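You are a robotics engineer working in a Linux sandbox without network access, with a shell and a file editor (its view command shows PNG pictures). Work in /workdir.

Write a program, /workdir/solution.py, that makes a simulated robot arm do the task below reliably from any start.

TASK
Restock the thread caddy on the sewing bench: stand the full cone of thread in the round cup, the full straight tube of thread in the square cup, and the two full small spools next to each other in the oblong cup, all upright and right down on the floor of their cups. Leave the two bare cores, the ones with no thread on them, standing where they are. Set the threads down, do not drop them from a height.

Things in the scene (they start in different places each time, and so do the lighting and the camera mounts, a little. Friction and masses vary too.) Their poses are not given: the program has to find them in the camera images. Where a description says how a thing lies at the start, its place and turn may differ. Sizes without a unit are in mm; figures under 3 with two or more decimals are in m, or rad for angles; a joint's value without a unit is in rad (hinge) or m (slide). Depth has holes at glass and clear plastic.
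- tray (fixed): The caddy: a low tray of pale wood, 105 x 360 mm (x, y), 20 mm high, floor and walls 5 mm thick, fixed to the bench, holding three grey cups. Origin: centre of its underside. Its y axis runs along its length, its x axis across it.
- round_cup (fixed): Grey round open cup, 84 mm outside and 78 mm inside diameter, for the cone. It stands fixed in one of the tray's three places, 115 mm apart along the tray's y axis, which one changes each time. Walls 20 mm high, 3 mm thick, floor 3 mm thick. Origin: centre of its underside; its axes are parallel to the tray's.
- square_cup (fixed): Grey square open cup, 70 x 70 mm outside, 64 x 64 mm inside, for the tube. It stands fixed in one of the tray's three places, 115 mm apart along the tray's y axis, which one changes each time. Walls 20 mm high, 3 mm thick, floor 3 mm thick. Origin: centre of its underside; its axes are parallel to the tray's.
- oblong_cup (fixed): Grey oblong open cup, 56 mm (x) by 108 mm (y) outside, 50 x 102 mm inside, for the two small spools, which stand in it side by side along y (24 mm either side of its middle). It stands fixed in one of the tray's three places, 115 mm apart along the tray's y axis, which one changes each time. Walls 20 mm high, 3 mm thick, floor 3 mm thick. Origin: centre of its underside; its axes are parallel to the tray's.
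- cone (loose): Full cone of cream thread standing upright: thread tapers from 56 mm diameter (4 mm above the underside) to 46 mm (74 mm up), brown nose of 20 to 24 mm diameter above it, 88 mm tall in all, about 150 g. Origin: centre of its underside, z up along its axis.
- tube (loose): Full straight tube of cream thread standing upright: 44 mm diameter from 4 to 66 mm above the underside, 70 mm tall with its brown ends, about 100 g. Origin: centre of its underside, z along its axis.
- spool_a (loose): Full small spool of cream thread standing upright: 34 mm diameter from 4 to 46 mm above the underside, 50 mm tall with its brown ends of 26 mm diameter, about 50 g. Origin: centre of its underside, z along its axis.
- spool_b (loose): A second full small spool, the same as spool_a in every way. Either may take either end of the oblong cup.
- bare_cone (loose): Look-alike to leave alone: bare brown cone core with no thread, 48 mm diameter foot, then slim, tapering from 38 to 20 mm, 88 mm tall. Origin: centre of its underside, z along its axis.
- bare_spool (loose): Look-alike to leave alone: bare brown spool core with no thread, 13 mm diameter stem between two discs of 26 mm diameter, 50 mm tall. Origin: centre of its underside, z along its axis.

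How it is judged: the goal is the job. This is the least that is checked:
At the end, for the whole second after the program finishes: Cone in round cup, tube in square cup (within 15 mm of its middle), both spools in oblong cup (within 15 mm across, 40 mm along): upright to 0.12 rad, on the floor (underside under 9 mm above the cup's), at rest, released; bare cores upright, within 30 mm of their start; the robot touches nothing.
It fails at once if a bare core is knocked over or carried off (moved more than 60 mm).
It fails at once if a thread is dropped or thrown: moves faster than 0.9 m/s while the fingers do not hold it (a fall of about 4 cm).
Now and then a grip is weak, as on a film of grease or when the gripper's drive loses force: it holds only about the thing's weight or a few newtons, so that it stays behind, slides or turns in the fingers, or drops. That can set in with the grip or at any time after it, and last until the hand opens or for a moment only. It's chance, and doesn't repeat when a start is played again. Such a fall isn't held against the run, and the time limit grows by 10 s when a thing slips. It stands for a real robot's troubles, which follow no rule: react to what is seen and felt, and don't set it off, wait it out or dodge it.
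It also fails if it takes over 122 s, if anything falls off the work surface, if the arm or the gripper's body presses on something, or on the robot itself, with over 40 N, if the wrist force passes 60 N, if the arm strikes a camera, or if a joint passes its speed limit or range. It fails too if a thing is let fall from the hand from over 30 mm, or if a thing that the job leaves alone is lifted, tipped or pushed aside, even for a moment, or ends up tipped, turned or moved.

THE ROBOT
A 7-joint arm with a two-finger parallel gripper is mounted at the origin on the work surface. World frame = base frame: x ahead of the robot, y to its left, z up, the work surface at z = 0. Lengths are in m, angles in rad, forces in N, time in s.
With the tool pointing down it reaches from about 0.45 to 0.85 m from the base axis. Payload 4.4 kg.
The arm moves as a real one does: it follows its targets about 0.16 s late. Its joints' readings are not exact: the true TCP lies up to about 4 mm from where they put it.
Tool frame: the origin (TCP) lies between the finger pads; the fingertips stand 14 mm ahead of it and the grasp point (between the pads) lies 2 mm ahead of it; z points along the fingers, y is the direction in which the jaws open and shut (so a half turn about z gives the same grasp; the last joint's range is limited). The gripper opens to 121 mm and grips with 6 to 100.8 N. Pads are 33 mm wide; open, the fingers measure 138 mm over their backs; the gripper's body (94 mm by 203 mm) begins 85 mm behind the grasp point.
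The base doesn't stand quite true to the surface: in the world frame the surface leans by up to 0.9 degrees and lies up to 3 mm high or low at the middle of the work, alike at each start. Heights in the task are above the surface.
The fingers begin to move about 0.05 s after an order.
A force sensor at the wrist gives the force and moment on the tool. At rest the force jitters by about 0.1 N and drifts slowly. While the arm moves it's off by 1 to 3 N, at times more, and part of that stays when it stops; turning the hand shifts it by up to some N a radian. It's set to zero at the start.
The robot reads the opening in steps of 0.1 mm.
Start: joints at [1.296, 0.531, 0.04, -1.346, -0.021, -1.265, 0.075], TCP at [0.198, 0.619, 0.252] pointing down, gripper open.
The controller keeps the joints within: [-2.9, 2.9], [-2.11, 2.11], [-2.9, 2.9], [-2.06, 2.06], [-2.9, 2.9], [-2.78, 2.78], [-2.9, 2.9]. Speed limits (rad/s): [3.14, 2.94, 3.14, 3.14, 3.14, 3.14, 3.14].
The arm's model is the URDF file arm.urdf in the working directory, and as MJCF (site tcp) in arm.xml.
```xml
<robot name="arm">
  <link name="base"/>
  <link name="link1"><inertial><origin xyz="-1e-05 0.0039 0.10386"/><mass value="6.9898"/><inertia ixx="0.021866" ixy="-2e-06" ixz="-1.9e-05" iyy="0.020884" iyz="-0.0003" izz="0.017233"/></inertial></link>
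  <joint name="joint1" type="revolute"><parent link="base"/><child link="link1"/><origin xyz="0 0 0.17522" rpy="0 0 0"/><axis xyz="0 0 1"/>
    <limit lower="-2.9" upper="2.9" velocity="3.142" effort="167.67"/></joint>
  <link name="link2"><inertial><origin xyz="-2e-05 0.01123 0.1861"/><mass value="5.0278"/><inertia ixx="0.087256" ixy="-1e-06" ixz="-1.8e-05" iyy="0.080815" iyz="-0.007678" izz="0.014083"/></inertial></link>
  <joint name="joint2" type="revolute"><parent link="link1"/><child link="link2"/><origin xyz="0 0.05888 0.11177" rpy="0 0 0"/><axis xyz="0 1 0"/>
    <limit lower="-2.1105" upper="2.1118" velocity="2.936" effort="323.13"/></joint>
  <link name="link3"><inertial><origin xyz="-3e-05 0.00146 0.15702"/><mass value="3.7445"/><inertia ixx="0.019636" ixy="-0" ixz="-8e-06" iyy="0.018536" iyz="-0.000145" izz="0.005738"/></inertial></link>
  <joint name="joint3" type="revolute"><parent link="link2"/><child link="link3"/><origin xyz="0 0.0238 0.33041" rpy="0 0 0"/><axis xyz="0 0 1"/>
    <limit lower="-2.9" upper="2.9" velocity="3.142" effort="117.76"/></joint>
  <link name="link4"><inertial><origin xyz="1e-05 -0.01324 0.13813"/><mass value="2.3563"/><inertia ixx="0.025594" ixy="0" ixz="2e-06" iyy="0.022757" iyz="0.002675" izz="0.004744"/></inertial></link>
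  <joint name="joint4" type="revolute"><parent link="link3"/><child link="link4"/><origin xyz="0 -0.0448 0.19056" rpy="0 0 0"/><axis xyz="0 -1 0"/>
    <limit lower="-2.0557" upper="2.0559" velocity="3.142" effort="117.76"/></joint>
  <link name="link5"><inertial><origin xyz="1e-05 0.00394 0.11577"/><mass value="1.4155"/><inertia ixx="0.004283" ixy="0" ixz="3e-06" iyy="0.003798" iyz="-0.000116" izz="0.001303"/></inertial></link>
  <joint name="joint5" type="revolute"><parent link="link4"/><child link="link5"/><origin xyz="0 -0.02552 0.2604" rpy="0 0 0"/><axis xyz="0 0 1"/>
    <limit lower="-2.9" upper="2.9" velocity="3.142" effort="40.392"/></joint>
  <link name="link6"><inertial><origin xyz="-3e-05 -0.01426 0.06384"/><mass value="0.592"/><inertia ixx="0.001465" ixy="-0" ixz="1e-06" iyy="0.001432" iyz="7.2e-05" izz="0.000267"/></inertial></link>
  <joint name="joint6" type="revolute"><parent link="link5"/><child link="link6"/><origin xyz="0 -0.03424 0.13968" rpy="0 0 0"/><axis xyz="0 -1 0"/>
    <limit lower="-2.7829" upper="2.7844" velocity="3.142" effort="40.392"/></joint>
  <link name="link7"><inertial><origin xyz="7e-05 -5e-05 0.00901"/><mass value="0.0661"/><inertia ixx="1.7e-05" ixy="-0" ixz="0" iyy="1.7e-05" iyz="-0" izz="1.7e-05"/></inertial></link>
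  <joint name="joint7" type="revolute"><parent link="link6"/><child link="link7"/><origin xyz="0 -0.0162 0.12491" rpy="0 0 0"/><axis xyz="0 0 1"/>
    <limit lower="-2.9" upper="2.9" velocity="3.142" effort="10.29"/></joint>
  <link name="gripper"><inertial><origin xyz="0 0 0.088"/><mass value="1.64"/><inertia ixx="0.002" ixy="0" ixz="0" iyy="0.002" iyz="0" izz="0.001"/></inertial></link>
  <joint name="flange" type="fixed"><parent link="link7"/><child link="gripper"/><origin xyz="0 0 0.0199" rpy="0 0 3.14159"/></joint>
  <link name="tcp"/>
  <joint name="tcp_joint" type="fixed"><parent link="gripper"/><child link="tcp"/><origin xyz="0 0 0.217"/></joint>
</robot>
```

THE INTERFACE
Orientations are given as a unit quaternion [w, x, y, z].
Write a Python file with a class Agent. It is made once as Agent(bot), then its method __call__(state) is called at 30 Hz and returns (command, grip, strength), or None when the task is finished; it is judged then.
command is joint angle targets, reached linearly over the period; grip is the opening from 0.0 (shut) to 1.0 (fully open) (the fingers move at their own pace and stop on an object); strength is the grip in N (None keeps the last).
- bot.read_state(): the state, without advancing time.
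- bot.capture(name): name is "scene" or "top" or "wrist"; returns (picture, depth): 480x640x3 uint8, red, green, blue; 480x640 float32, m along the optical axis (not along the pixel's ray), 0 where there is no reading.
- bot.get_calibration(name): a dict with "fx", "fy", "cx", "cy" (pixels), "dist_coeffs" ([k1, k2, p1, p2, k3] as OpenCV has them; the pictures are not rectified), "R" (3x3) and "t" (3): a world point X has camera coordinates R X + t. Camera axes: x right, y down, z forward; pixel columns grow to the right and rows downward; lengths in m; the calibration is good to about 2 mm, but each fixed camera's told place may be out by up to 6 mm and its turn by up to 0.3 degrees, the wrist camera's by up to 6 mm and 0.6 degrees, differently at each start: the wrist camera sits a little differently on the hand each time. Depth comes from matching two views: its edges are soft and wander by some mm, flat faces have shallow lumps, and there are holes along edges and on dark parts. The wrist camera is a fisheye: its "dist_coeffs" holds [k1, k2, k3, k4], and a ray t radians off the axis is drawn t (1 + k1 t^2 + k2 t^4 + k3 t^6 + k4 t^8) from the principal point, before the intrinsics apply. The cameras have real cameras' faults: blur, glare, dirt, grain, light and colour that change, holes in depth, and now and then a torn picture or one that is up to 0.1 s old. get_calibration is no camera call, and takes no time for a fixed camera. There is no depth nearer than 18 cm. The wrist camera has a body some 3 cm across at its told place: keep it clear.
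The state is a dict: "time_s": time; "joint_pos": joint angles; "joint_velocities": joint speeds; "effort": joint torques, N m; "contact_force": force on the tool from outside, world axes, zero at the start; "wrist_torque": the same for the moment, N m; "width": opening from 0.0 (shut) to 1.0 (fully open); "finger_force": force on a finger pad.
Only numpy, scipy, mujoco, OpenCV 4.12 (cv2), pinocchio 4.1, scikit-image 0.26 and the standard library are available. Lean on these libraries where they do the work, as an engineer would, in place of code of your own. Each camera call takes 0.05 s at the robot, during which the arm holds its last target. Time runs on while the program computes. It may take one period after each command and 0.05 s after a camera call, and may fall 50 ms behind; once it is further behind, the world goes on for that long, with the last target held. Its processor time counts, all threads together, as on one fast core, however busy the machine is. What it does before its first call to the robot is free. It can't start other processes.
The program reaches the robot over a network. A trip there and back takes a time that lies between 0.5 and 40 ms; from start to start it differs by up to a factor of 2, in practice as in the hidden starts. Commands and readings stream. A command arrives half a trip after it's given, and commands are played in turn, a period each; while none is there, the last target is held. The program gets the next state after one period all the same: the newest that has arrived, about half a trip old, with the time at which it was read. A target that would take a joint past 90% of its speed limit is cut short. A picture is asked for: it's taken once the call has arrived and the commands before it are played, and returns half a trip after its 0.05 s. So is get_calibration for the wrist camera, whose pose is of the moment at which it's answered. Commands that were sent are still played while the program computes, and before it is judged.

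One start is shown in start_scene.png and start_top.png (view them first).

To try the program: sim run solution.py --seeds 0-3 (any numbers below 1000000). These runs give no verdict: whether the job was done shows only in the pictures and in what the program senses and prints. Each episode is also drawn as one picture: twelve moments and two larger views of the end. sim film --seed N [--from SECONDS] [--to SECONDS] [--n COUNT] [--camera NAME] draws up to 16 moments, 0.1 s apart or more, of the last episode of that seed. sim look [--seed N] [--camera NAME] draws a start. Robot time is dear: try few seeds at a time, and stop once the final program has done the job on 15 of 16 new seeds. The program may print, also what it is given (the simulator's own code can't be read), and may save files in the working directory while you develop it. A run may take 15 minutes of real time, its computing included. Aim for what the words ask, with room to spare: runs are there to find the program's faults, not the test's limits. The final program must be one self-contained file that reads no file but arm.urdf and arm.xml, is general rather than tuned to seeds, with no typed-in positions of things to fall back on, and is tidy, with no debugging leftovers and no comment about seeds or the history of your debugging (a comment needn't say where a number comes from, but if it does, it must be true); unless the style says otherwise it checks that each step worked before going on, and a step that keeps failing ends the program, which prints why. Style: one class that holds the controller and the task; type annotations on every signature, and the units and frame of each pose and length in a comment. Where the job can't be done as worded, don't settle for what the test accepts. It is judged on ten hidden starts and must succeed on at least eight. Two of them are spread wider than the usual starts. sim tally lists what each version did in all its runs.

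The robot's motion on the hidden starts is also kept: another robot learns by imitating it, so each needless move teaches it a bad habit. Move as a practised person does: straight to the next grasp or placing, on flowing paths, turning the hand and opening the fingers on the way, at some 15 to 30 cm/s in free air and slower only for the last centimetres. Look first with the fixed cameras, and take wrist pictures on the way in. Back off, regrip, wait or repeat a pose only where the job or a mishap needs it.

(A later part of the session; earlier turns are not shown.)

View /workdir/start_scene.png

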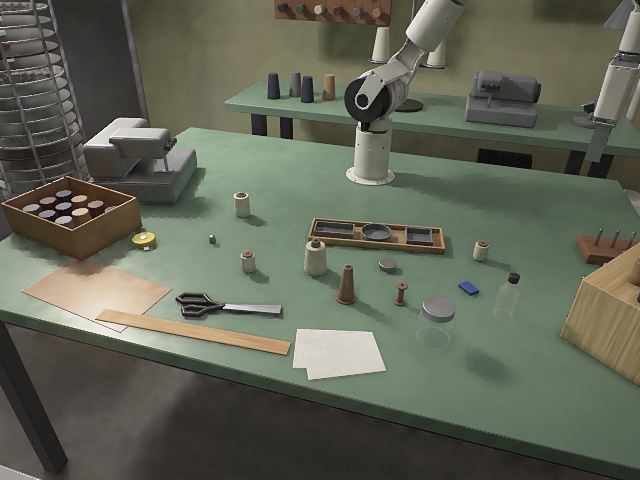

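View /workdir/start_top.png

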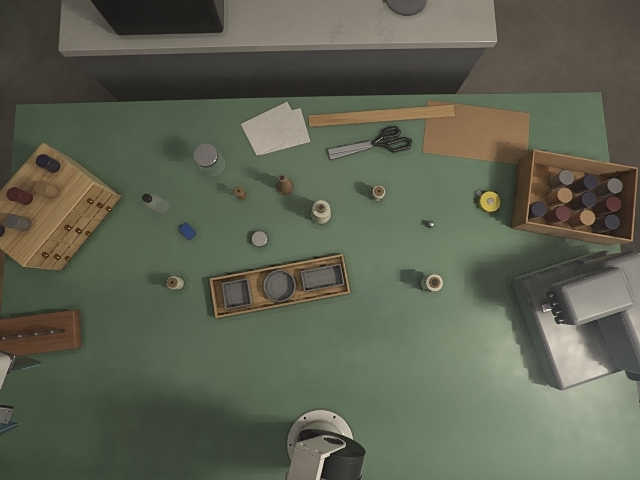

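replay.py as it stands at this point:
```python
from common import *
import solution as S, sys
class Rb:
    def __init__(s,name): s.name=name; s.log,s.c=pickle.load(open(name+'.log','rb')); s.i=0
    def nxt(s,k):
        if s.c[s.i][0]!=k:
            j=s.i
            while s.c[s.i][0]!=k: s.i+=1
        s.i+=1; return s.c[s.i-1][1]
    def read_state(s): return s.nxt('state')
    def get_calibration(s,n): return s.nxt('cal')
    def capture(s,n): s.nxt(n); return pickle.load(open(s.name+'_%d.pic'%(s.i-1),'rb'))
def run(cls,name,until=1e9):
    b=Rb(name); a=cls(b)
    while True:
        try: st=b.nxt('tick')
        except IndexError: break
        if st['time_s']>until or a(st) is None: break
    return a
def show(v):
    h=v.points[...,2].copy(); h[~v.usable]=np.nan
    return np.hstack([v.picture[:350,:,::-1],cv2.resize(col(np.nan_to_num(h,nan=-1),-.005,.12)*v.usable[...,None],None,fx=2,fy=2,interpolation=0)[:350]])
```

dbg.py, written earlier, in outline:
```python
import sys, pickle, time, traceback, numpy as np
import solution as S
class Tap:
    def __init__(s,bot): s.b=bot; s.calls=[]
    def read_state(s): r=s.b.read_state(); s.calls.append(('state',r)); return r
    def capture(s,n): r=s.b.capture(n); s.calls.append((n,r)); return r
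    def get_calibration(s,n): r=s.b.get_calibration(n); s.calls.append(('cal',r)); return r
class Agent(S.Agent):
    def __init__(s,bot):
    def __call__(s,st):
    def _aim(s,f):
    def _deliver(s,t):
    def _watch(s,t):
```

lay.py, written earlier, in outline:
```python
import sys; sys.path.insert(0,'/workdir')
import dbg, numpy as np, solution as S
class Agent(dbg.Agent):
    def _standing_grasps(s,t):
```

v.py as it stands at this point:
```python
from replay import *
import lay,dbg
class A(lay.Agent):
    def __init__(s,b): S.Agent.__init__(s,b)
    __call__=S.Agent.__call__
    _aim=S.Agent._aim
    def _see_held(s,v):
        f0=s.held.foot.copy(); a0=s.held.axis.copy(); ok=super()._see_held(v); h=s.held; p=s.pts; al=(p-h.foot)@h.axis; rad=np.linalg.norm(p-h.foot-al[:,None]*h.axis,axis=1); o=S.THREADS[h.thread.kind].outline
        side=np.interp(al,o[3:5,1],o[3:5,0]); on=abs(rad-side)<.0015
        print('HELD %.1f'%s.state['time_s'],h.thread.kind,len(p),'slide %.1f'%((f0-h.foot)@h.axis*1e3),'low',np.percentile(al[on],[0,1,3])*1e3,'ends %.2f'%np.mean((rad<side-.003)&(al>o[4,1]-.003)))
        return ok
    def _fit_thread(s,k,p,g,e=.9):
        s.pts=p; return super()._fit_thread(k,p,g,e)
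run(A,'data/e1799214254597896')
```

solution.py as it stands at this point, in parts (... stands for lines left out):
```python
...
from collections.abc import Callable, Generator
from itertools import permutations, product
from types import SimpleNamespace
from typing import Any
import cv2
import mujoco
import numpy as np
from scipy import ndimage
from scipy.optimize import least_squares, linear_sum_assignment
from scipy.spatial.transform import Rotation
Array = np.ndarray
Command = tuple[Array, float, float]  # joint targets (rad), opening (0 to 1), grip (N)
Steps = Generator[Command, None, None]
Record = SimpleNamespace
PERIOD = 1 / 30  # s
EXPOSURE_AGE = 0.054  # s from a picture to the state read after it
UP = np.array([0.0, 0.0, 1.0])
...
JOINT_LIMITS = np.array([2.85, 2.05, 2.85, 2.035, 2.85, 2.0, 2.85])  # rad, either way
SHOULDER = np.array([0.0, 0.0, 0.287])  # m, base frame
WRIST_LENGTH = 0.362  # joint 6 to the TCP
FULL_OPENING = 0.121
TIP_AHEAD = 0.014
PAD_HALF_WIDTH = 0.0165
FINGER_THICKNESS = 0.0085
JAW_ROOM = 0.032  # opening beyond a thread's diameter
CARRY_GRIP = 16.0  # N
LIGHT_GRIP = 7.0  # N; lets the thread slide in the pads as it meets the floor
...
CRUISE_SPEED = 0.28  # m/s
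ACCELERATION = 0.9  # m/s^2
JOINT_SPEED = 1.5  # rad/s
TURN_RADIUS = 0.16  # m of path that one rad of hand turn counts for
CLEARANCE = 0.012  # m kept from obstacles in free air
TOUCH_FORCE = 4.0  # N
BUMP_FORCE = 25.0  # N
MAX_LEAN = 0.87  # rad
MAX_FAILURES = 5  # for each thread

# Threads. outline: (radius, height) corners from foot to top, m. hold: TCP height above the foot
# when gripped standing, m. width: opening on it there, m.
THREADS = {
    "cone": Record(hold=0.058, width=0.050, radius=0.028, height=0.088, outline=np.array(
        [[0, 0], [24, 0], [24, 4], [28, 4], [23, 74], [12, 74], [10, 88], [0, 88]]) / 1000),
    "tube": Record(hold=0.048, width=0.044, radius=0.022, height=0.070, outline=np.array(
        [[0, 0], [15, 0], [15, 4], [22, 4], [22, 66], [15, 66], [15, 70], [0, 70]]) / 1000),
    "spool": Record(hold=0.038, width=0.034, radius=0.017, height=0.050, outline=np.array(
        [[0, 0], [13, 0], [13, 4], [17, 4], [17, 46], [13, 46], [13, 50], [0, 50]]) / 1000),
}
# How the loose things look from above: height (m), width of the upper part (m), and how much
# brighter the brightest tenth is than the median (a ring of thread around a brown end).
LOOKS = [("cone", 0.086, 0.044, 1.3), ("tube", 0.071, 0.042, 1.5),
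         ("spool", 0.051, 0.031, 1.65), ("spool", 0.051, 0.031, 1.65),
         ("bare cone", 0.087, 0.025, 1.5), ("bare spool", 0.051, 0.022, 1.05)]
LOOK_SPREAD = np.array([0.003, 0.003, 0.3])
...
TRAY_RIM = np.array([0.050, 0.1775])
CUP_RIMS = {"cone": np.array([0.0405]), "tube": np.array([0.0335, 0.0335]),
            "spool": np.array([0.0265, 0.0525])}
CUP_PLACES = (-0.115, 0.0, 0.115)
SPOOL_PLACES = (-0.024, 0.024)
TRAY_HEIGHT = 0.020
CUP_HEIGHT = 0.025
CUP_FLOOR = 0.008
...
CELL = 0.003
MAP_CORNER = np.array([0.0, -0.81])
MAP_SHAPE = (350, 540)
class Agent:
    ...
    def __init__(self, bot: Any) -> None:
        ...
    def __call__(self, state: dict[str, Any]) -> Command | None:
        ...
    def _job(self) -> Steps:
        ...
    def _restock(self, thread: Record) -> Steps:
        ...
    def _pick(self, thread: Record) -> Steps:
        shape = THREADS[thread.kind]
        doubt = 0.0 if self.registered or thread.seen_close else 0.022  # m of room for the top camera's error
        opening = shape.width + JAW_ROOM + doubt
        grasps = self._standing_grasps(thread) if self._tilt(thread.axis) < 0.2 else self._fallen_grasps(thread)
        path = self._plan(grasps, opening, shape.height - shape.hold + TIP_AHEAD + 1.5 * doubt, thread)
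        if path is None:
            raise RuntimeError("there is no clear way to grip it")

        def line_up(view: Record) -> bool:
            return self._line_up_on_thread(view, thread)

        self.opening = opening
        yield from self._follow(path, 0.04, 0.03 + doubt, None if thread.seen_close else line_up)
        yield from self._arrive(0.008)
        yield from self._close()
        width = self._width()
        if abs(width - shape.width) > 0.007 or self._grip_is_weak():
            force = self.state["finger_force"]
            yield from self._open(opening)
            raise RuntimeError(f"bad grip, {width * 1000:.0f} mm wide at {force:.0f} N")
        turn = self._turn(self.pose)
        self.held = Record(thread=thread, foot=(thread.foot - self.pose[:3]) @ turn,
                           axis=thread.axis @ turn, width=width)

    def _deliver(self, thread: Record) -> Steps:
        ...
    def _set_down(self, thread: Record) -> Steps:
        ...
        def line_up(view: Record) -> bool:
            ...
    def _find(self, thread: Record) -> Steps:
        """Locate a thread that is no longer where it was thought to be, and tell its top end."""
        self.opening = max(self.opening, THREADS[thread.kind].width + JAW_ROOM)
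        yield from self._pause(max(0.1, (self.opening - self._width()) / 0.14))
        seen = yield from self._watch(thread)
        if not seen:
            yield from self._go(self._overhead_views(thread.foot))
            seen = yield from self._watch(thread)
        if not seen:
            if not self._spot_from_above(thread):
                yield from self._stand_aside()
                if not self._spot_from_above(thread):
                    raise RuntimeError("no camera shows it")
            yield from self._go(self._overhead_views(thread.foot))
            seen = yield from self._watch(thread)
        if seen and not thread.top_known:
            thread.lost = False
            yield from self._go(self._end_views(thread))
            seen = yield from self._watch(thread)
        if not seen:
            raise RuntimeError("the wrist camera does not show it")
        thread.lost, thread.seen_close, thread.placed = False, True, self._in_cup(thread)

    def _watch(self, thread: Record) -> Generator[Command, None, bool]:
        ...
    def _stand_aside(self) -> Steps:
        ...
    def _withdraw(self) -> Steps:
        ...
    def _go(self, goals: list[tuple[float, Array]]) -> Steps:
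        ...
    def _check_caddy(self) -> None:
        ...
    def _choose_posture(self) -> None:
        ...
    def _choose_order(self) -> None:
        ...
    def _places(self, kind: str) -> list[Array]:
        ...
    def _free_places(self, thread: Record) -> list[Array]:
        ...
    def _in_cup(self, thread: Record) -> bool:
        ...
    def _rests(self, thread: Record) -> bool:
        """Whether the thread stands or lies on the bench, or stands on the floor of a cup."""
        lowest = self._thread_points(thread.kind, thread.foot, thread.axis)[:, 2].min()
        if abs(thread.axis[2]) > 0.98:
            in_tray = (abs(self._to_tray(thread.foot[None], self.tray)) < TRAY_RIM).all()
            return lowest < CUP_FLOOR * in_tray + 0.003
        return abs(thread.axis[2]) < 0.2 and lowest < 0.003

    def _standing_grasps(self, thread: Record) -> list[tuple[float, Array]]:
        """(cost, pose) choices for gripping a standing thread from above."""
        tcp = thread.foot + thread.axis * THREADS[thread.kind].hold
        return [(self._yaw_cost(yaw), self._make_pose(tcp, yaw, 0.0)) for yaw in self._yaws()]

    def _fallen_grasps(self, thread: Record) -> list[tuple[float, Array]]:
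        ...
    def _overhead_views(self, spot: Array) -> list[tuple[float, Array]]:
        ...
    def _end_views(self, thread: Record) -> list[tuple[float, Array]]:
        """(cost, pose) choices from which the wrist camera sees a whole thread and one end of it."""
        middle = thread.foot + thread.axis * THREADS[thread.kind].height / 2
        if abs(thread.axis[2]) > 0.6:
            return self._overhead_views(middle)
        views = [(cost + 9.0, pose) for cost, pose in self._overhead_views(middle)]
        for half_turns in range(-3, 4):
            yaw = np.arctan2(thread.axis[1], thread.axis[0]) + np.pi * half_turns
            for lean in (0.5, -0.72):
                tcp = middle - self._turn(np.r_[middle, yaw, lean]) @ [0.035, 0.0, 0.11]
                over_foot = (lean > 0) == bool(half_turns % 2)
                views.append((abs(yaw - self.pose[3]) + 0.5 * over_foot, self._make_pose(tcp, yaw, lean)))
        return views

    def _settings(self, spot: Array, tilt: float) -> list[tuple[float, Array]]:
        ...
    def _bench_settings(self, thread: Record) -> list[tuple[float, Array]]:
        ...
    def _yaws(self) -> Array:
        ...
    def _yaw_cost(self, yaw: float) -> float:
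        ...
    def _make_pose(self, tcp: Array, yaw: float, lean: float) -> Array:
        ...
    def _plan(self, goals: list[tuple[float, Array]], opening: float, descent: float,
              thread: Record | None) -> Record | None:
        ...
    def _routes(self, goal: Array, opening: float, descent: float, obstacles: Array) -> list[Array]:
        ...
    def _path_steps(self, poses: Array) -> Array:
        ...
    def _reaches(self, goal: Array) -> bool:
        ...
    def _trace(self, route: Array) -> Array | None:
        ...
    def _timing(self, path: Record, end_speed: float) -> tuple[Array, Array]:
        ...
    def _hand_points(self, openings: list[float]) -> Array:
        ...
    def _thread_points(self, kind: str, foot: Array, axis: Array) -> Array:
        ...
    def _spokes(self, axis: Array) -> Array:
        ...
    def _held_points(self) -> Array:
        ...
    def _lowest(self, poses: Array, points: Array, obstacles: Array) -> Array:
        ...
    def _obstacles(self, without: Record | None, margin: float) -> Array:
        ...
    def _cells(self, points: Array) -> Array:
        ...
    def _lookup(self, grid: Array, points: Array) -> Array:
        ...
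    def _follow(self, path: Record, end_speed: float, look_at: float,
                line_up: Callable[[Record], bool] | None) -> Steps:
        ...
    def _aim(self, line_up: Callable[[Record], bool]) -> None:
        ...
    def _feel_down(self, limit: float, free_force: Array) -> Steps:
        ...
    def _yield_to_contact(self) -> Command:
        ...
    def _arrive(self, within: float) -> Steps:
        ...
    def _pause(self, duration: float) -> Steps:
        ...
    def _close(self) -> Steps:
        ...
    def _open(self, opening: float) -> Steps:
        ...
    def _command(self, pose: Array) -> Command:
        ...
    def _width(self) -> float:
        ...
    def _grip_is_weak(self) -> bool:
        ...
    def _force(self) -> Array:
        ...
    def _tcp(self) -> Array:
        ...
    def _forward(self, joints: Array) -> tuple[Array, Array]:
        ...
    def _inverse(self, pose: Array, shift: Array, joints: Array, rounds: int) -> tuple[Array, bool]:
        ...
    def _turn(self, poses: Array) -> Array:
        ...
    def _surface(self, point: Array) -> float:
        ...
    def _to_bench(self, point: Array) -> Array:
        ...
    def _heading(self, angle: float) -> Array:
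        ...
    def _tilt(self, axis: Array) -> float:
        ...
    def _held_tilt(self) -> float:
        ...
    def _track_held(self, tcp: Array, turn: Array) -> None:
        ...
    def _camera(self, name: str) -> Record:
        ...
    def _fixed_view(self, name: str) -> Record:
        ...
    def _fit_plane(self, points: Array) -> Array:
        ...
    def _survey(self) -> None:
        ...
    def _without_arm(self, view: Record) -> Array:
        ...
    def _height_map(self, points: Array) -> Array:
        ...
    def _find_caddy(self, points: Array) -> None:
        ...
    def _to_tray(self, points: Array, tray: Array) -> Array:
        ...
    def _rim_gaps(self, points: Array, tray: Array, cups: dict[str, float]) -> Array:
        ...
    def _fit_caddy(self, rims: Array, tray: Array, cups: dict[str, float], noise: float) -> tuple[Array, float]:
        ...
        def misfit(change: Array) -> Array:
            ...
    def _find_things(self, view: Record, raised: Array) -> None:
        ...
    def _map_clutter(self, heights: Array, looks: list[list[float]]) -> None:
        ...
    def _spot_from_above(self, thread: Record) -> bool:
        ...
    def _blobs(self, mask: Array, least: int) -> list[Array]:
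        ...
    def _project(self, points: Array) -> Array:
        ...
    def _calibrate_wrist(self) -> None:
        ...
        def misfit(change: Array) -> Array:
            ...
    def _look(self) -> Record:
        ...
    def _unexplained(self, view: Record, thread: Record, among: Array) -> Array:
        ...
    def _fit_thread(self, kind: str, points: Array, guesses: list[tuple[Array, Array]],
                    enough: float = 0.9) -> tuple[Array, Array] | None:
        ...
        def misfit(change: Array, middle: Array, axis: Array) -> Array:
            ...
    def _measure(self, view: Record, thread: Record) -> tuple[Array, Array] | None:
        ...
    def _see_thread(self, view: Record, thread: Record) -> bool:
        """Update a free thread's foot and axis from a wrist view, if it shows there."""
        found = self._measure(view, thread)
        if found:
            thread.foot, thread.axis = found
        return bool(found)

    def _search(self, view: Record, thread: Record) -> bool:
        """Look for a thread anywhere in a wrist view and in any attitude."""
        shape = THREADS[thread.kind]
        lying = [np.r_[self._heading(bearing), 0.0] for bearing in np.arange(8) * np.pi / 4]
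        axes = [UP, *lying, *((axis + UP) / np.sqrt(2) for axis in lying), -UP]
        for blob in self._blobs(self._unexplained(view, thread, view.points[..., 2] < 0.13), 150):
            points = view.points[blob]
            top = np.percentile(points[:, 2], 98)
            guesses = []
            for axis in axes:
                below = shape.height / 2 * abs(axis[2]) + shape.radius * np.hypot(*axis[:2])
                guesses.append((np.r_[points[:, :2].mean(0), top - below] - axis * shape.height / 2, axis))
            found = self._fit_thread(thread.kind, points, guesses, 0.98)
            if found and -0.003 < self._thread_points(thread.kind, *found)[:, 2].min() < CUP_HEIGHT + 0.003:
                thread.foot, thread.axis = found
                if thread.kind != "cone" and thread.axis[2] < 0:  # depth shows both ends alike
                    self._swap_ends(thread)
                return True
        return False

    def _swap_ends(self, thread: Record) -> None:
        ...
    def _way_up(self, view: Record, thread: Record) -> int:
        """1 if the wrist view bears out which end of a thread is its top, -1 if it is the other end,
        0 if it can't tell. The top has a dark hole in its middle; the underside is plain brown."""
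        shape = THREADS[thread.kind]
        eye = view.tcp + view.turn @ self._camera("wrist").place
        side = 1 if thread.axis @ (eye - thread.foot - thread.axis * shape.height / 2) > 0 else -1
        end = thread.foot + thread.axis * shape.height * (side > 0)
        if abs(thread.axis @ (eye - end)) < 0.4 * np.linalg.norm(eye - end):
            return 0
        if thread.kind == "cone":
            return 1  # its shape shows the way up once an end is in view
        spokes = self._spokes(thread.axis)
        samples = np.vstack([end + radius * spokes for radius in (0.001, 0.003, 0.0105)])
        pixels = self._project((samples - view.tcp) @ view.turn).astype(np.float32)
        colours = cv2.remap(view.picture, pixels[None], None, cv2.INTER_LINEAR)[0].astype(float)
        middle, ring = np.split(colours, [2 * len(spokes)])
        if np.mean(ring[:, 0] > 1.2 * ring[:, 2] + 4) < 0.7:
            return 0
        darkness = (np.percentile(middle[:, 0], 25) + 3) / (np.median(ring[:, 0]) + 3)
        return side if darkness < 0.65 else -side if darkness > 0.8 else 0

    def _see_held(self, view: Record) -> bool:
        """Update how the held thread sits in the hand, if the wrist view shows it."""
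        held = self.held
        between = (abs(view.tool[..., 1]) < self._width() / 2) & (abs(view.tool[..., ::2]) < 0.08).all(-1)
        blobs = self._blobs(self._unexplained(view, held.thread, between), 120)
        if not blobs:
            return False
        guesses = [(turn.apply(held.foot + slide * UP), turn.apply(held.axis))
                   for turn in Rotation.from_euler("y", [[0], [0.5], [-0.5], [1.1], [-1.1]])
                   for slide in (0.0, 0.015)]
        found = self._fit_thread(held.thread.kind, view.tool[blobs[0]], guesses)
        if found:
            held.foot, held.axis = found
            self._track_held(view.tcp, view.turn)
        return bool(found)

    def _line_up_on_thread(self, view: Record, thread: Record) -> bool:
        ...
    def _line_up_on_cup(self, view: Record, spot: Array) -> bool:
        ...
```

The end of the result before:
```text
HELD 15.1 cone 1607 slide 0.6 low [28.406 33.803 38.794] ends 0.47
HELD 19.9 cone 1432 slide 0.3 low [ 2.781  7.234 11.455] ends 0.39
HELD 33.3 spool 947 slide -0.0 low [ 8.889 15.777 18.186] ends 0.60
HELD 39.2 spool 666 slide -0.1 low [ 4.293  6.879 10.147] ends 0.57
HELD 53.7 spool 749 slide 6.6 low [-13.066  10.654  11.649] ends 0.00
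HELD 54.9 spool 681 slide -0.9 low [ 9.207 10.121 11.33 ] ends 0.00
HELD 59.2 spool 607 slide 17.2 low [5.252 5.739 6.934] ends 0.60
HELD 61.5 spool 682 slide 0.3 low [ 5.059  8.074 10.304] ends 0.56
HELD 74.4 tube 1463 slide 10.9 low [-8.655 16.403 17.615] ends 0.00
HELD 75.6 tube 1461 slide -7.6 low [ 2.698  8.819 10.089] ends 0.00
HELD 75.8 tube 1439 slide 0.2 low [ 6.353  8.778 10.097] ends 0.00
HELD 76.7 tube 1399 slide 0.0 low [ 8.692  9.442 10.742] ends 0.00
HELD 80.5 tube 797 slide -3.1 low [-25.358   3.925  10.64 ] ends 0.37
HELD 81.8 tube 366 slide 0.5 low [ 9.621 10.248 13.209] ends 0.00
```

```bash
cd /workdir; python - <<'E'
s=open('solution.py').read()
def rep(a,b):
    global s
    assert s.count(a)==1,(s.count(a),a); s=s.replace(a,b)
def block(a,b,new):
    global s
    i=s.index(a); j=s.index(b,i); s=s[:i]+new+s[j:]
rep("hold=0.048","hold=0.052")
rep('''        found = self._fit_thread(held.thread.kind, view.tool[blobs[0]], guesses)
        if found:
            held.foot, held.axis = found
            self._track_held(view.tcp, view.turn)
        return bool(found)
''','''        points, shape = view.tool[blobs[0]], THREADS[held.thread.kind]
        found = self._fit_thread(held.thread.kind, points, guesses)
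        if not found:
            return False
        held.foot, held.axis = found
        along = (points - held.foot) @ held.axis
        radial = np.linalg.norm(points - held.foot - np.outer(along, held.axis), axis=1)
        inset = np.interp(along, shape.outline[3:5, 1], shape.outline[3:5, 0]) - radial
        if np.mean(inset > 0.003) < 0.05:  # no end face shows: go by the lower edge of the thread
            held.foot = held.foot + held.axis * (np.percentile(along[abs(inset) < 0.002], 1.5) - 0.005)
        self._track_held(view.tcp, view.turn)
        return True
''')
rep('''        if found:
            thread.foot, thread.axis = found
        return bool(found)
''','''        if found:
            thread.foot, thread.axis = found
            floor = self._floor(thread.foot)
            if self._tilt(thread.axis) < 0.06 and abs(thread.foot[2] - floor) < 0.005:
                thread.foot[2] = floor
        return bool(found)
''')
block("        lowest = self._thread_points(thread.kind, thread.foot, thread.axis)[:, 2].min()\n        if abs(thread.axis[2]) > 0.98","    def _standing_grasps",'''        lowest = self._thread_points(thread.kind, thread.foot, thread.axis)[:, 2].min()
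        if abs(thread.axis[2]) > 0.98:
            return lowest < self._floor(thread.foot) + 0.003
        return abs(thread.axis[2]) < 0.2 and lowest < 0.003

    def _floor(self, spot: Array) -> float:
        """Height (m) at which a thread would stand at a spot (m, bench frame)."""
        return CUP_FLOOR if (abs(self._to_tray(spot[None], self.tray)) < TRAY_RIM).all() else 0.0

''')
rep('''            return self._line_up_on_thread(view, thread)
''','''            return self._line_up_on_thread(view, thread) or thread.seen_close
''')
rep("None if thread.seen_close else line_up)","line_up if standing else None)")
rep("        grasps = self._standing_grasps(thread) if self._tilt(thread.axis) < 0.2 else","        standing = self._tilt(thread.axis) < 0.2\n        grasps = self._standing_grasps(thread) if standing else")
rep('''        if seen and not thread.top_known:
            thread.lost = False
            yield from self._go(self._end_views(thread))
            seen = yield from self._watch(thread)
''','''        for _ in range(2 if seen and abs(thread.axis[2]) < 0.6 else 1):
            if seen and not thread.top_known:
                thread.lost = False
                yield from self._go(self._end_views(thread))
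                seen = yield from self._watch(thread)
''')
rep('''sees a whole thread and one end of it."""''','''sees a whole thread and one end of it,
        other than an end the hand already leans over."""''')
rep('''                over_foot = (lean > 0) == bool(half_turns % 2)
                views.append((abs(yaw - self.pose[3]) + 0.5 * over_foot, self._make_pose(tcp, yaw, lean)))
''','''                over_foot = (lean > 0) == bool(half_turns % 2)
                if lean * self.pose[4] * np.cos(yaw - self.pose[3]) < 0.1:
                    views.append((abs(yaw - self.pose[3]) + 0.5 * over_foot, self._make_pose(tcp, yaw, lean)))
''')
rep("for lean in (0.5, -0.72):","for lean in (0.58, -0.76):")
block("        if abs(thread.axis @ (eye - end)) < 0.4","    def _see_held",'''        spokes = self._spokes(thread.axis)
        samples = np.vstack([end + radius * spokes for radius in (0.001, 0.003, 0.0095)])
        pixels = self._project((samples - view.tcp) @ view.turn).astype(np.float32)[None]
        shown = cv2.remap(view.points.astype(np.float32), pixels / 2, None, cv2.INTER_NEAREST)[0]
        if (abs(thread.axis @ (eye - end)) < 0.35 * np.linalg.norm(eye - end)
                or np.mean(np.linalg.norm(shown - samples, axis=1) < 0.008) < 0.4):
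            return 0
        if thread.kind == "cone":
            return 1  # its shape shows the way up once an end is in view
        middle, ring = np.split(cv2.remap(view.picture, pixels, None, cv2.INTER_LINEAR)[0].sum(1), [2 * len(spokes)])
        if np.median(ring) < 20:
            return 0
        darkness = np.percentile(middle, 30) / np.median(ring)
        return side if darkness < 0.65 else -side if darkness > 0.82 else 0

''')
open('solution.py','w').write(s)
E
cat > v.py <<'E'
from replay import *
import time
for n,sel in (('data/e1799213934255894',{17.3:'spool',18.6:'spool',23.9:'spool',34.0:'spool',39.8:'cone'}),('data/e1799214254597896',{11.1:'cone',16.6:'cone',30.1:'spool',35.0:'spool',49.5:'spool',49.8:'spool',55.5:'spool',57.2:'spool',71.2:'tube'}),('data/e1799213786434',{2.5:'spool',5.7:'spool',13.4:'spool',22.0:'spool',25.5:'spool',26.9:'tube',30.6:'tube'})):
    b=Rb(n); a=S.Agent(b); a._survey(); a._calibrate_wrist()
    for t in a.threads: t.lost=True
    for i,x in enumerate(b.c):
        if x[0]=='wrist' and i>b.i and b.c[i+1][0]=='state':
            T=round(b.c[i+1][1]['time_s'],1)
            if T in sel:
                b.i=i-1; a.shift=[l[5] for l in b.log if l[0]['time_s']<T-.1][-1]; v=a._look(); th=S.Record(kind=sel[T],foot=None,axis=None); t0=time.process_time()
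                ok=a._search(v,th); print(T,sel[T],ok,th.foot,th.axis,ok and a._way_up(v,th),'%.2f'%(time.process_time()-t0))
E
export OMP_NUM_THREADS=1 OPENBLAS_NUM_THREADS=1; python v.py
cat > drop.py <<'E'
# test harness: lets each thread slip out once, part-way along its carry, as a failing grip would
import sys; sys.path.insert(0,'/workdir')
import dbg, numpy as np, solution as S
class Agent(dbg.Agent):
    n=0; done=(); loose=0
    def __call__(s,st):
        r=super().__call__(st)
        if r is None: return r
        if s.held and id(s.held.thread) not in s.done:
            s.n+=1
            if s.n==1: s.when=[24,34,18,28][len(s.done)]
            if s.n==s.when: s.done+=(id(s.held.thread),); s.n=0; s.loose=6; s.w=s._width(); print('%.1f DROP'%st['time_s'],s.held.thread.kind,s._tcp())
        if s.loose: s.loose-=1; r=(r[0],(s.w+.002)/.121,r[2])
        return r
E
sim run drop.py --seeds 8-8
```

```text
17.3 spool True [0.6472 0.1999 0.0001] [ 0.0037 -0.0036  1.    ] -1 0.01
18.6 spool True [0.648  0.2    0.0002] [-0.0146 -0.0065  0.9999] -1 0.14
23.9 spool True [ 0.4187 -0.3166  0.0002] [0.0105 0.0122 0.9999] 1 0.13
34.0 spool True [ 0.4686 -0.2337  0.0001] [ 0.0135 -0.009   0.9999] -1 0.16
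39.8 cone True [0.5626 0.0124 0.0003] [ 0.0006 -0.0017  1.    ] 1 0.01
11.1 cone True [0.5025 0.2669 0.0276] [ 0.9931 -0.0943 -0.0693] 1 0.16
16.6 cone True [0.5037 0.271  0.0001] [-0.0064 -0.0059  1.    ] 0 0.14
30.1 spool True [0.5095 0.2699 0.0163] [-0.8017  0.5977  0.0069] 0 0.09
35.0 spool True [ 0.4306  0.3079 -0.0002] [-0.0114 -0.0099  0.9999] 1 0.15
49.5 spool True [ 0.4313 -0.3409  0.0162] [ 0.6311 -0.7757  0.0034] 1 0.10
49.8 spool True [ 0.4318 -0.3408  0.0164] [ 0.6304 -0.7763  0.0014] 1 0.10
55.5 spool True [ 0.3962 -0.342  -0.    ] [ 0.0151 -0.0118  0.9998] 0 0.01
57.2 spool True [ 0.3977 -0.3451 -0.0001] [-0.0142  0.0358  0.9993] 1 0.14
71.2 tube True [ 0.5218 -0.275   0.0213] [0.7817 0.6237 0.0024] -1 0.13
2.5 spool True [0.3748 0.2345 0.0002] [-0.0021  0.0068  1.    ] 1 0.15
5.7 spool True [ 0.4485 -0.0009  0.0081] [-0.0058 -0.0056  1.    ] 1 0.15
13.4 spool True [0.4469 0.0002 0.0082] [-0.0029 -0.0058  1.    ] 1 0.13
22.0 spool True [ 0.4474 -0.0004  0.008 ] [0.0023 0.0116 0.9999] 1 0.14
25.5 spool True [ 0.4497 -0.0023  0.0082] [-0.0029 -0.0057  1.    ] 1 0.14
26.9 tube True [ 0.6029 -0.1483  0.0003] [ 0.0043 -0.0056  1.    ] 1 0.15
30.6 tube True [0.4821 0.2016 0.0084] [ 0.0058 -0.0031  1.    ] 1 0.15
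seed 8: ran (63.5 s, 2.19 s of it while the program computed)
  peaks (forces smoothed over 0.04 s; joint_speed as a share of its limit): {'wrist_N': 14.1, 'joint_speed': 0.5}
  printed:
      1.8 aim n 1 dshift [-0.3  6.7 -1.5] nudge [0. 0. 0.] 
    3.6 DROP tube [0.364 0.297 0.101]
    4.1 s, tube: the grip has gone weak.
    4.2 s, tube: it slipped out of the fingers.
      7.6 watch False [0.071 0.371 0.022] [ 0.649  0.76  -0.018] True
      10.1 watch True [0.114 0.428 0.022] [-0.613 -0.79   0.002] False
      10.1 plan [ 0.112  0.425  0.133  0.911  0.58  -0.719] 0.01 s
      11.7 watch True [0.069 0.375 0.022] [0.623 0.782 0.001] False
      13.1 watch True [0.112 0.43  0.021] [-0.619 -0.785  0.004] False
      13.1 plan [ 0.088  0.4    0.025  0.903 -0.    -1.044] 0.04 s
      14.6 plan [ 0.147  0.444  0.025  2.987  0.    -0.719] 0.02 s
      16.3 aim n 1 dshift [ 0.  0. -1.] nudge [0.  0.  1.4] tilt -1.57 w 43.4
      17.2 put tube False off [-306.4  310.2   13.5] tilt 1.568
      17.8 watch True [0.177 0.439 0.021] [-0.987  0.158  0.003] False
      17.8 plan [ 0.112  0.45   0.133  2.982  0.58  -0.719] 0.01 s
      19.4 watch True [0.107 0.451 0.022] [ 0.987 -0.16   0.003] False
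      19.4 plan [ 0.242  0.429  0.077  2.981 -0.76  -0.719] 0.01 s
      21.6 watch True [0.109 0.45  0.022] [ 0.988 -0.157 -0.005] True
      21.6 plan [ 0.147  0.444  0.032  2.984 -0.77  -0.719] 0.02 s
      23.1 plan [ 0.14   0.46   0.039  1.94   0.806 -0.719] 0.02 s
      25.2 aim n 1 dshift [0.  0.  0.7] nudge [-0.  -0.  -0.1] tilt -0.80 w 43.3
      26.1 put tube False off [-271.   309.5   -8. ] tilt 0.006
      27.4 aim n 1 dshift [-0.8  0.5 -0. ] nudge [0. 0. 0.] 
      30.0 aim n 1 dshift [ 2.5 -4.6  0.9] nudge [-1.1  1.  -0.6] tilt -0.01 w 43.6
      31.1 put tube True off [-0.9  0.5  0. ] tilt 0.013
      32.4 aim n 1 dshift [ 0.7 -1.5 -1.6] nudge [0. 0. 0.] 
    34.3 DROP spool [0.479 0.022 0.094]
    34.8 s, spool: it slipped out of the fingers.
      36.0 watch True [0.426 0.021 0.019] [-0.571  0.652  0.5  ] False
      36.0 plan [ 0.479 -0.039  0.087  2.29  -0.76  -0.719] 0.02 s
      37.6 watch True [0.427 0.023 0.02 ] [-0.59   0.648  0.481] False
      39.0 watch True [0.398 0.054 0.044] [ 0.586 -0.652 -0.482] True
      39.0 plan [ 0.415  0.035  0.047  2.303 -0.    -0.854] 0.02 s
      40.3 plan [ 0.434 -0.255  0.032  1.678  0.503 -0.935] 0.02 s
      42.0 aim n 1 dshift [ 0.   0.  -0.4] nudge [0.  0.  1.6] tilt -2.09 w 32.9
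      42.9 put spool False off [  -3.7 -169.5    8.6] tilt 1.572
      42.9 plan [ 0.436 -0.263  0.027  1.67  -0.77  -0.719] 0.02 s
      45.0 plan [ 0.367 -0.298  0.029  0.893  0.802 -0.719] 0.02 s
      47.0 aim n 1 dshift [ 0.   0.  -0.6] nudge [0.  0.  1.3] tilt -0.81 w 33.4
      48.0 put spool False off [ -78.5 -244.    -8. ] tilt 0.008
      49.9 aim n 1 dshift [ 1.  -1.8  0.2] nudge [0. 0. 0.] 
      52.1 aim n 1 dshift [-0.6  4.4  0.1] nudge [ 1.8 -4.   0.6] tilt -0.00 w 33.4
      53.1 put spool True off [-0.5 -0.2  0. ] tilt 0.027
      54.4 aim n 1 dshift [ 0.  -1.9 -0.2] nudge [0. 0. 0.] 
    55.8 DROP spool [ 0.571 -0.016  0.083]
    56.3 s, spool: it slipped out of the fingers.
      57.0 watch True [ 0.503 -0.1    0.017] [0.633 0.774 0.001] False
      57.0 plan [ 0.538 -0.056  0.128  0.885  0.58  -0.719] 0.01 s
      58.6 watch True [ 0.534 -0.061  0.017] [-0.634 -0.773  0.009] False
      58.6 plan [ 0.454 -0.158  0.073  0.884 -0.76  -0.719] 0.02 s
      60.6 watch True [ 0.533 -0.061  0.017] [-0.634 -0.774 -0.003] True
      60.6 plan None 0.01 s
    60.6 s, spool: there is no clear way to grip it.
      61.1 watch True [ 0.533 -0.061  0.016] [-0.631 -0.776  0.012] True
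      61.1 plan None 0.01 s
    61.1 s, spool: there is no clear way to grip it.
      61.6 watch True [ 0.533 -0.061  0.017] [-0.627 -0.779  0.   ] True
      61.6 plan None 0.01 s
    61.6 s, spool: there is no clear way to grip it.
      62.0 watch True [ 0.533 -0.06   0.017] [-0.624 -0.782  0.006] True
      62.0 plan None 0.01 s
    62.0 s, spool: there is no clear way to grip it.
    Giving up: the spool could not be brought to its cup.
    data/e1799214447774556 68 pictures
seed 8 drawn, picture: /workdir/pics/film_20_8.png
1 run
```

View /workdir/pics/film_20_8.png

```bash
cd /workdir; cat > v.py <<'E'
from replay import *
import lay,dbg
ims=[]
class A(S.Agent):
    def _look(s):
        v=super()._look(); T=round(s.state['time_s'],1)
        if T in (4.6,4.7,7.6,11.7,13.1,19.4,37.6,58.6,62.0):
            x=show(v); x=np.hstack([x[20:,150:500],x[20:,790:1140]]).copy(); cv2.putText(x,str(T),(5,15),0,.5,(0,0,255)); ims.append(x)
        return v
    def _way_up(s,v,t):
        r=super()._way_up(v,t); shape=S.THREADS[t.kind]; eye=v.tcp+v.turn@s._camera('wrist').place
        side=1 if t.axis@(eye-t.foot-t.axis*shape.height/2)>0 else -1; end=t.foot+t.axis*shape.height*(side>0)
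        sp=s._spokes(t.axis); o=[]
        for rad in(.001,.003,.0095): o.append(np.median(cv2.remap(v.picture,s._project((end+rad*sp-v.tcp)@v.turn).astype('f4')[None],None,1)[0],0))
        print('WAY %.1f'%s.state['time_s'],r,'face %.2f'%(abs(t.axis@(eye-end))/np.linalg.norm(eye-end)),*o,t.foot); return r
a=run(A,'data/e1799214447774556')
while len(ims)%2: ims.append(ims[0]*0)
cv2.imwrite('a.png',np.vstack([np.hstack(ims[i:i+2]) for i in range(0,len(ims),2)]))
E
python v.py | grep "WAY"
```

View /workdir/a.png

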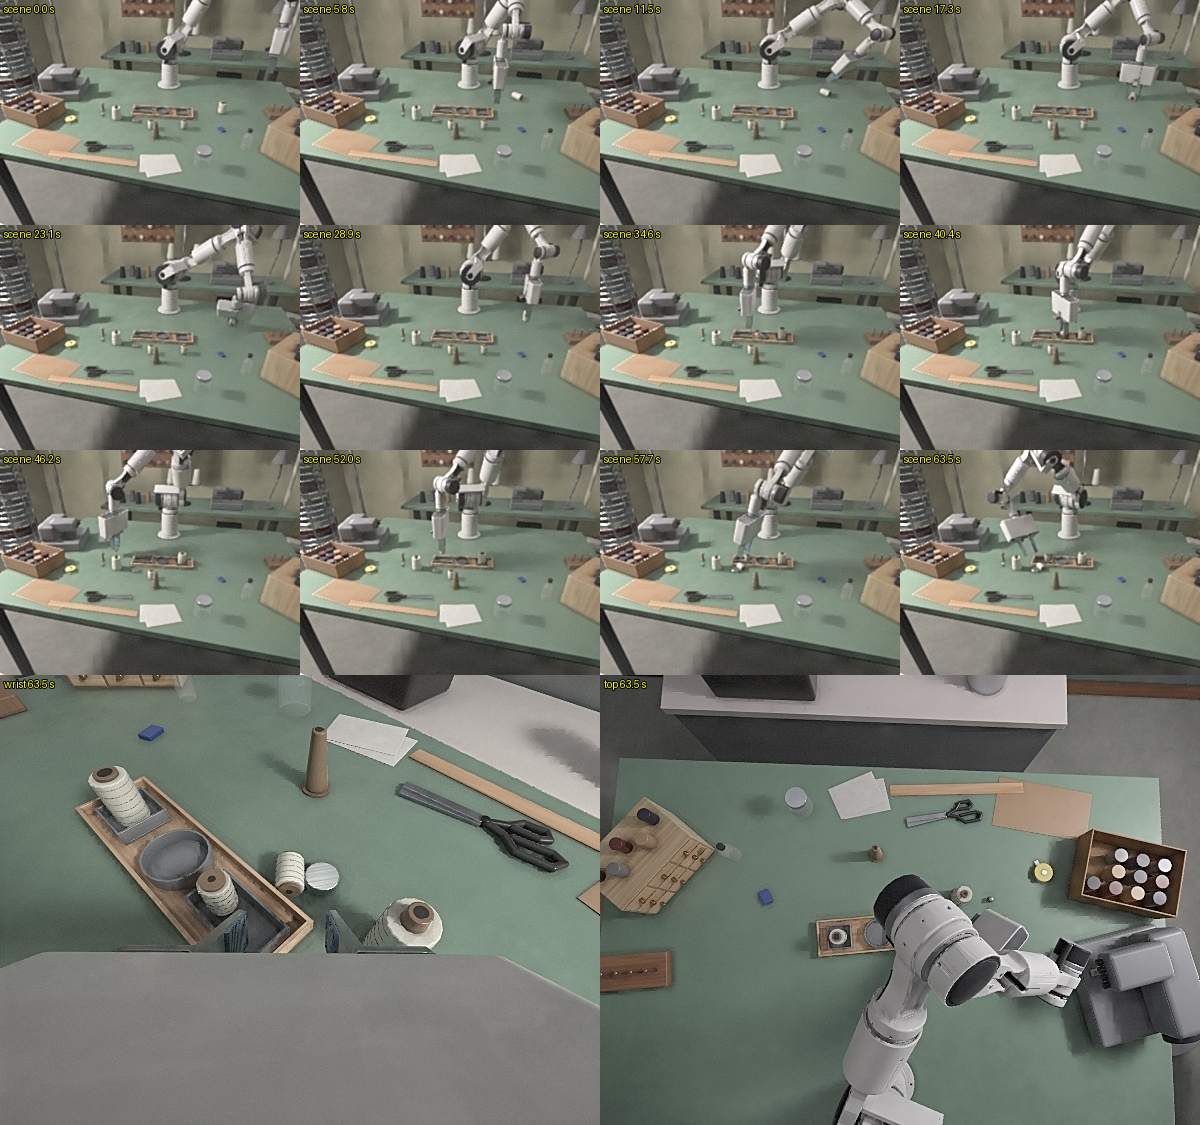

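```text
WAY 4.9 0 face 0.18 [50.  58.5 47. ] [50.  59.  47.5] [51.5 63.  51. ] [0.222 0.256 0.022]
WAY 5.2 0 face 0.20 [61.  67.5 54. ] [61. 68. 54.] [59. 66. 53.] [0.191 0.278 0.021]
WAY 5.3 0 face 0.18 [58. 66. 54.] [58.5 67.  54. ] [58.  67.5 55.5] [0.178 0.289 0.022]
WAY 5.5 0 face 0.18 [52.  61.  47.5] [51.5 61.5 48. ] [53. 65. 51.] [0.165 0.3   0.022]
WAY 5.7 0 face 0.18 [59. 68. 55.] [60.5 68.  55. ] [62.  68.5 54. ] [0.152 0.309 0.022]
WAY 5.9 0 face 0.17 [55.5 64.  52. ] [55.5 64.  52. ] [55.5 66.  52.5] [0.141 0.318 0.022]
WAY 6.1 0 face 0.17 [56.  64.5 52. ] [56.  65.5 52. ] [54.5 64.5 51. ] [0.13  0.326 0.021]
WAY 6.2 0 face 0.15 [56.5 65.  50.5] [56.5 65.  51. ] [57.  65.  48.5] [0.121 0.333 0.022]
WAY 6.4 0 face 0.13 [56. 65. 52.] [56. 65. 52.] [48.5 60.5 48. ] [0.112 0.34  0.023]
WAY 6.6 0 face 0.13 [0. 0. 0.] [0. 0. 0.] [0. 0. 0.] [0.104 0.347 0.022]
WAY 6.8 0 face 0.12 [0. 0. 0.] [0. 0. 0.] [0. 0. 0.] [0.096 0.353 0.023]
WAY 7.0 0 face 0.15 [0. 0. 0.] [0. 0. 0.] [0. 0. 0.] [0.089 0.359 0.02 ]
WAY 7.2 0 face 0.16 [0. 0. 0.] [0. 0. 0.] [0. 0. 0.] [0.083 0.362 0.02 ]
WAY 7.3 0 face 0.06 [0. 0. 0.] [0. 0. 0.] [0. 0. 0.] [0.078 0.365 0.024]
WAY 7.5 0 face 0.16 [0. 0. 0.] [0. 0. 0.] [0. 0. 0.] [0.071 0.371 0.022]
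WAY 9.6 0 face 0.08 [130.5 115.  101.5] [130.  114.  102.5] [137.5 117.  104. ] [0.114 0.43  0.022]
WAY 9.9 0 face 0.09 [128.  111.5  98. ] [130.5 112.5  97.5] [135.5 120.5 106. ] [0.115 0.429 0.022]
WAY 10.1 0 face 0.08 [106.5  89.   73.5] [107.  90.  75.] [119.5 104.   90. ] [0.114 0.428 0.022]
WAY 11.4 0 face 0.56 [1. 0. 0.] [1. 0. 0.] [0. 0. 0.] [0.068 0.375 0.022]
WAY 11.7 0 face 0.56 [0. 0. 0.] [0. 0. 0.] [0. 0. 0.] [0.069 0.375 0.022]
WAY 12.8 0 face 0.02 [52.  45.5 27.5] [51.5 45.5 28. ] [52. 46. 28.] [0.112 0.43  0.021]
WAY 13.1 0 face 0.02 [31.5 34.  18. ] [31.5 34.  18. ] [34.5 41.5 27. ] [0.112 0.43  0.021]
WAY 17.4 0 face 0.14 [37.5 48.  31. ] [37.  48.5 31.5] [44.  57.5 37.5] [0.177 0.438 0.021]
WAY 17.8 0 face 0.14 [38.  49.  31.5] [38.5 49.5 31.5] [43.  55.5 38. ] [0.177 0.439 0.021]
WAY 19.1 0 face 0.55 [10.  8.  0.] [11.  7.  0.] [8. 5. 0.] [0.107 0.451 0.021]
WAY 19.4 0 face 0.55 [11.  7.  0.] [9.5 6.5 0. ] [9. 6. 0.] [0.107 0.451 0.022]
WAY 21.3 -1 face 0.52 [11. 23. 28.] [11.  22.5 28. ] [77.5 67.5 54. ] [0.177 0.44  0.021]
WAY 21.6 -1 face 0.51 [16. 28. 34.] [16. 28. 33.] [72.  63.5 55. ] [0.178 0.439 0.021]
WAY 35.3 0 face 0.26 [80. 62. 47.] [79.5 61.  47. ] [81.5 61.  45.5] [0.424 0.019 0.02 ]
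WAY 35.6 0 face 0.26 [87. 66. 50.] [86.5 65.5 48. ] [93.  66.5 47. ] [0.426 0.021 0.02 ]
WAY 35.8 0 face 0.26 [90.5 68.  52. ] [90. 67. 52.] [94. 69. 50.] [0.427 0.022 0.02 ]
WAY 36.0 0 face 0.27 [90.5 68.5 53. ] [89.5 68.  51. ] [95. 70. 51.] [0.426 0.021 0.019]
WAY 37.2 0 face 0.05 [15.5  9.5  9. ] [16.  11.  10.5] [60.  49.  43.5] [0.427 0.022 0.02 ]
WAY 37.6 0 face 0.07 [26. 16. 12.] [28.5 17.  12.5] [36.  25.5 22.5] [0.427 0.023 0.02 ]
WAY 38.7 -1 face 0.47 [63.  33.5  6. ] [62. 33.  6.] [62.  32.5  5. ] [0.428 0.022 0.02 ]
WAY 39.0 -1 face 0.49 [59. 30.  3.] [58. 29.  2.] [53.  27.5  1. ] [0.427 0.022 0.02 ]
WAY 56.8 0 face 0.13 [63. 72. 63.] [63. 73. 64.] [55.5 67.  62. ] [ 0.503 -0.1    0.017]
WAY 57.0 0 face 0.13 [63. 73. 64.] [63. 73. 64.] [61.5 70.  62. ] [ 0.503 -0.1    0.017]
WAY 58.4 0 face 0.58 [0. 0. 0.] [0. 0. 0.] [0. 0. 0.] [ 0.534 -0.061  0.017]
WAY 58.6 0 face 0.57 [0. 0. 0.] [0. 0. 0.] [0. 0. 0.] [ 0.534 -0.061  0.017]
WAY 60.3 -1 face 0.53 [9.5 1.5 0. ] [36.5 15.5  2. ] [80.5 45.  15. ] [ 0.501 -0.099  0.017]
WAY 60.6 -1 face 0.54 [0. 0. 0.] [6. 0. 0.] [83.  46.5 15. ] [ 0.501 -0.099  0.017]
WAY 60.8 1 face 0.55 [0. 0. 0.] [5.5 0.  0. ] [75. 39.  9.] [ 0.532 -0.06   0.016]
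WAY 61.1 1 face 0.56 [0. 0. 0.] [6. 0. 0.] [83.5 46.5 14. ] [ 0.533 -0.061  0.016]
WAY 61.3 1 face 0.55 [0. 0. 0.] [6. 0. 0.] [78. 42. 12.] [ 0.533 -0.06   0.017]
WAY 61.6 1 face 0.55 [0. 0. 0.] [7. 0. 0.] [83.5 47.  15.5] [ 0.533 -0.061  0.017]
WAY 61.8 -1 face 0.55 [0. 0. 0.] [2. 0. 0.] [70.  35.5  7. ] [ 0.502 -0.099  0.017]
WAY 62.0 -1 face 0.55 [0. 0. 0.] [6.  0.5 0. ] [85.5 48.5 16.5] [ 0.501 -0.1    0.017]
```

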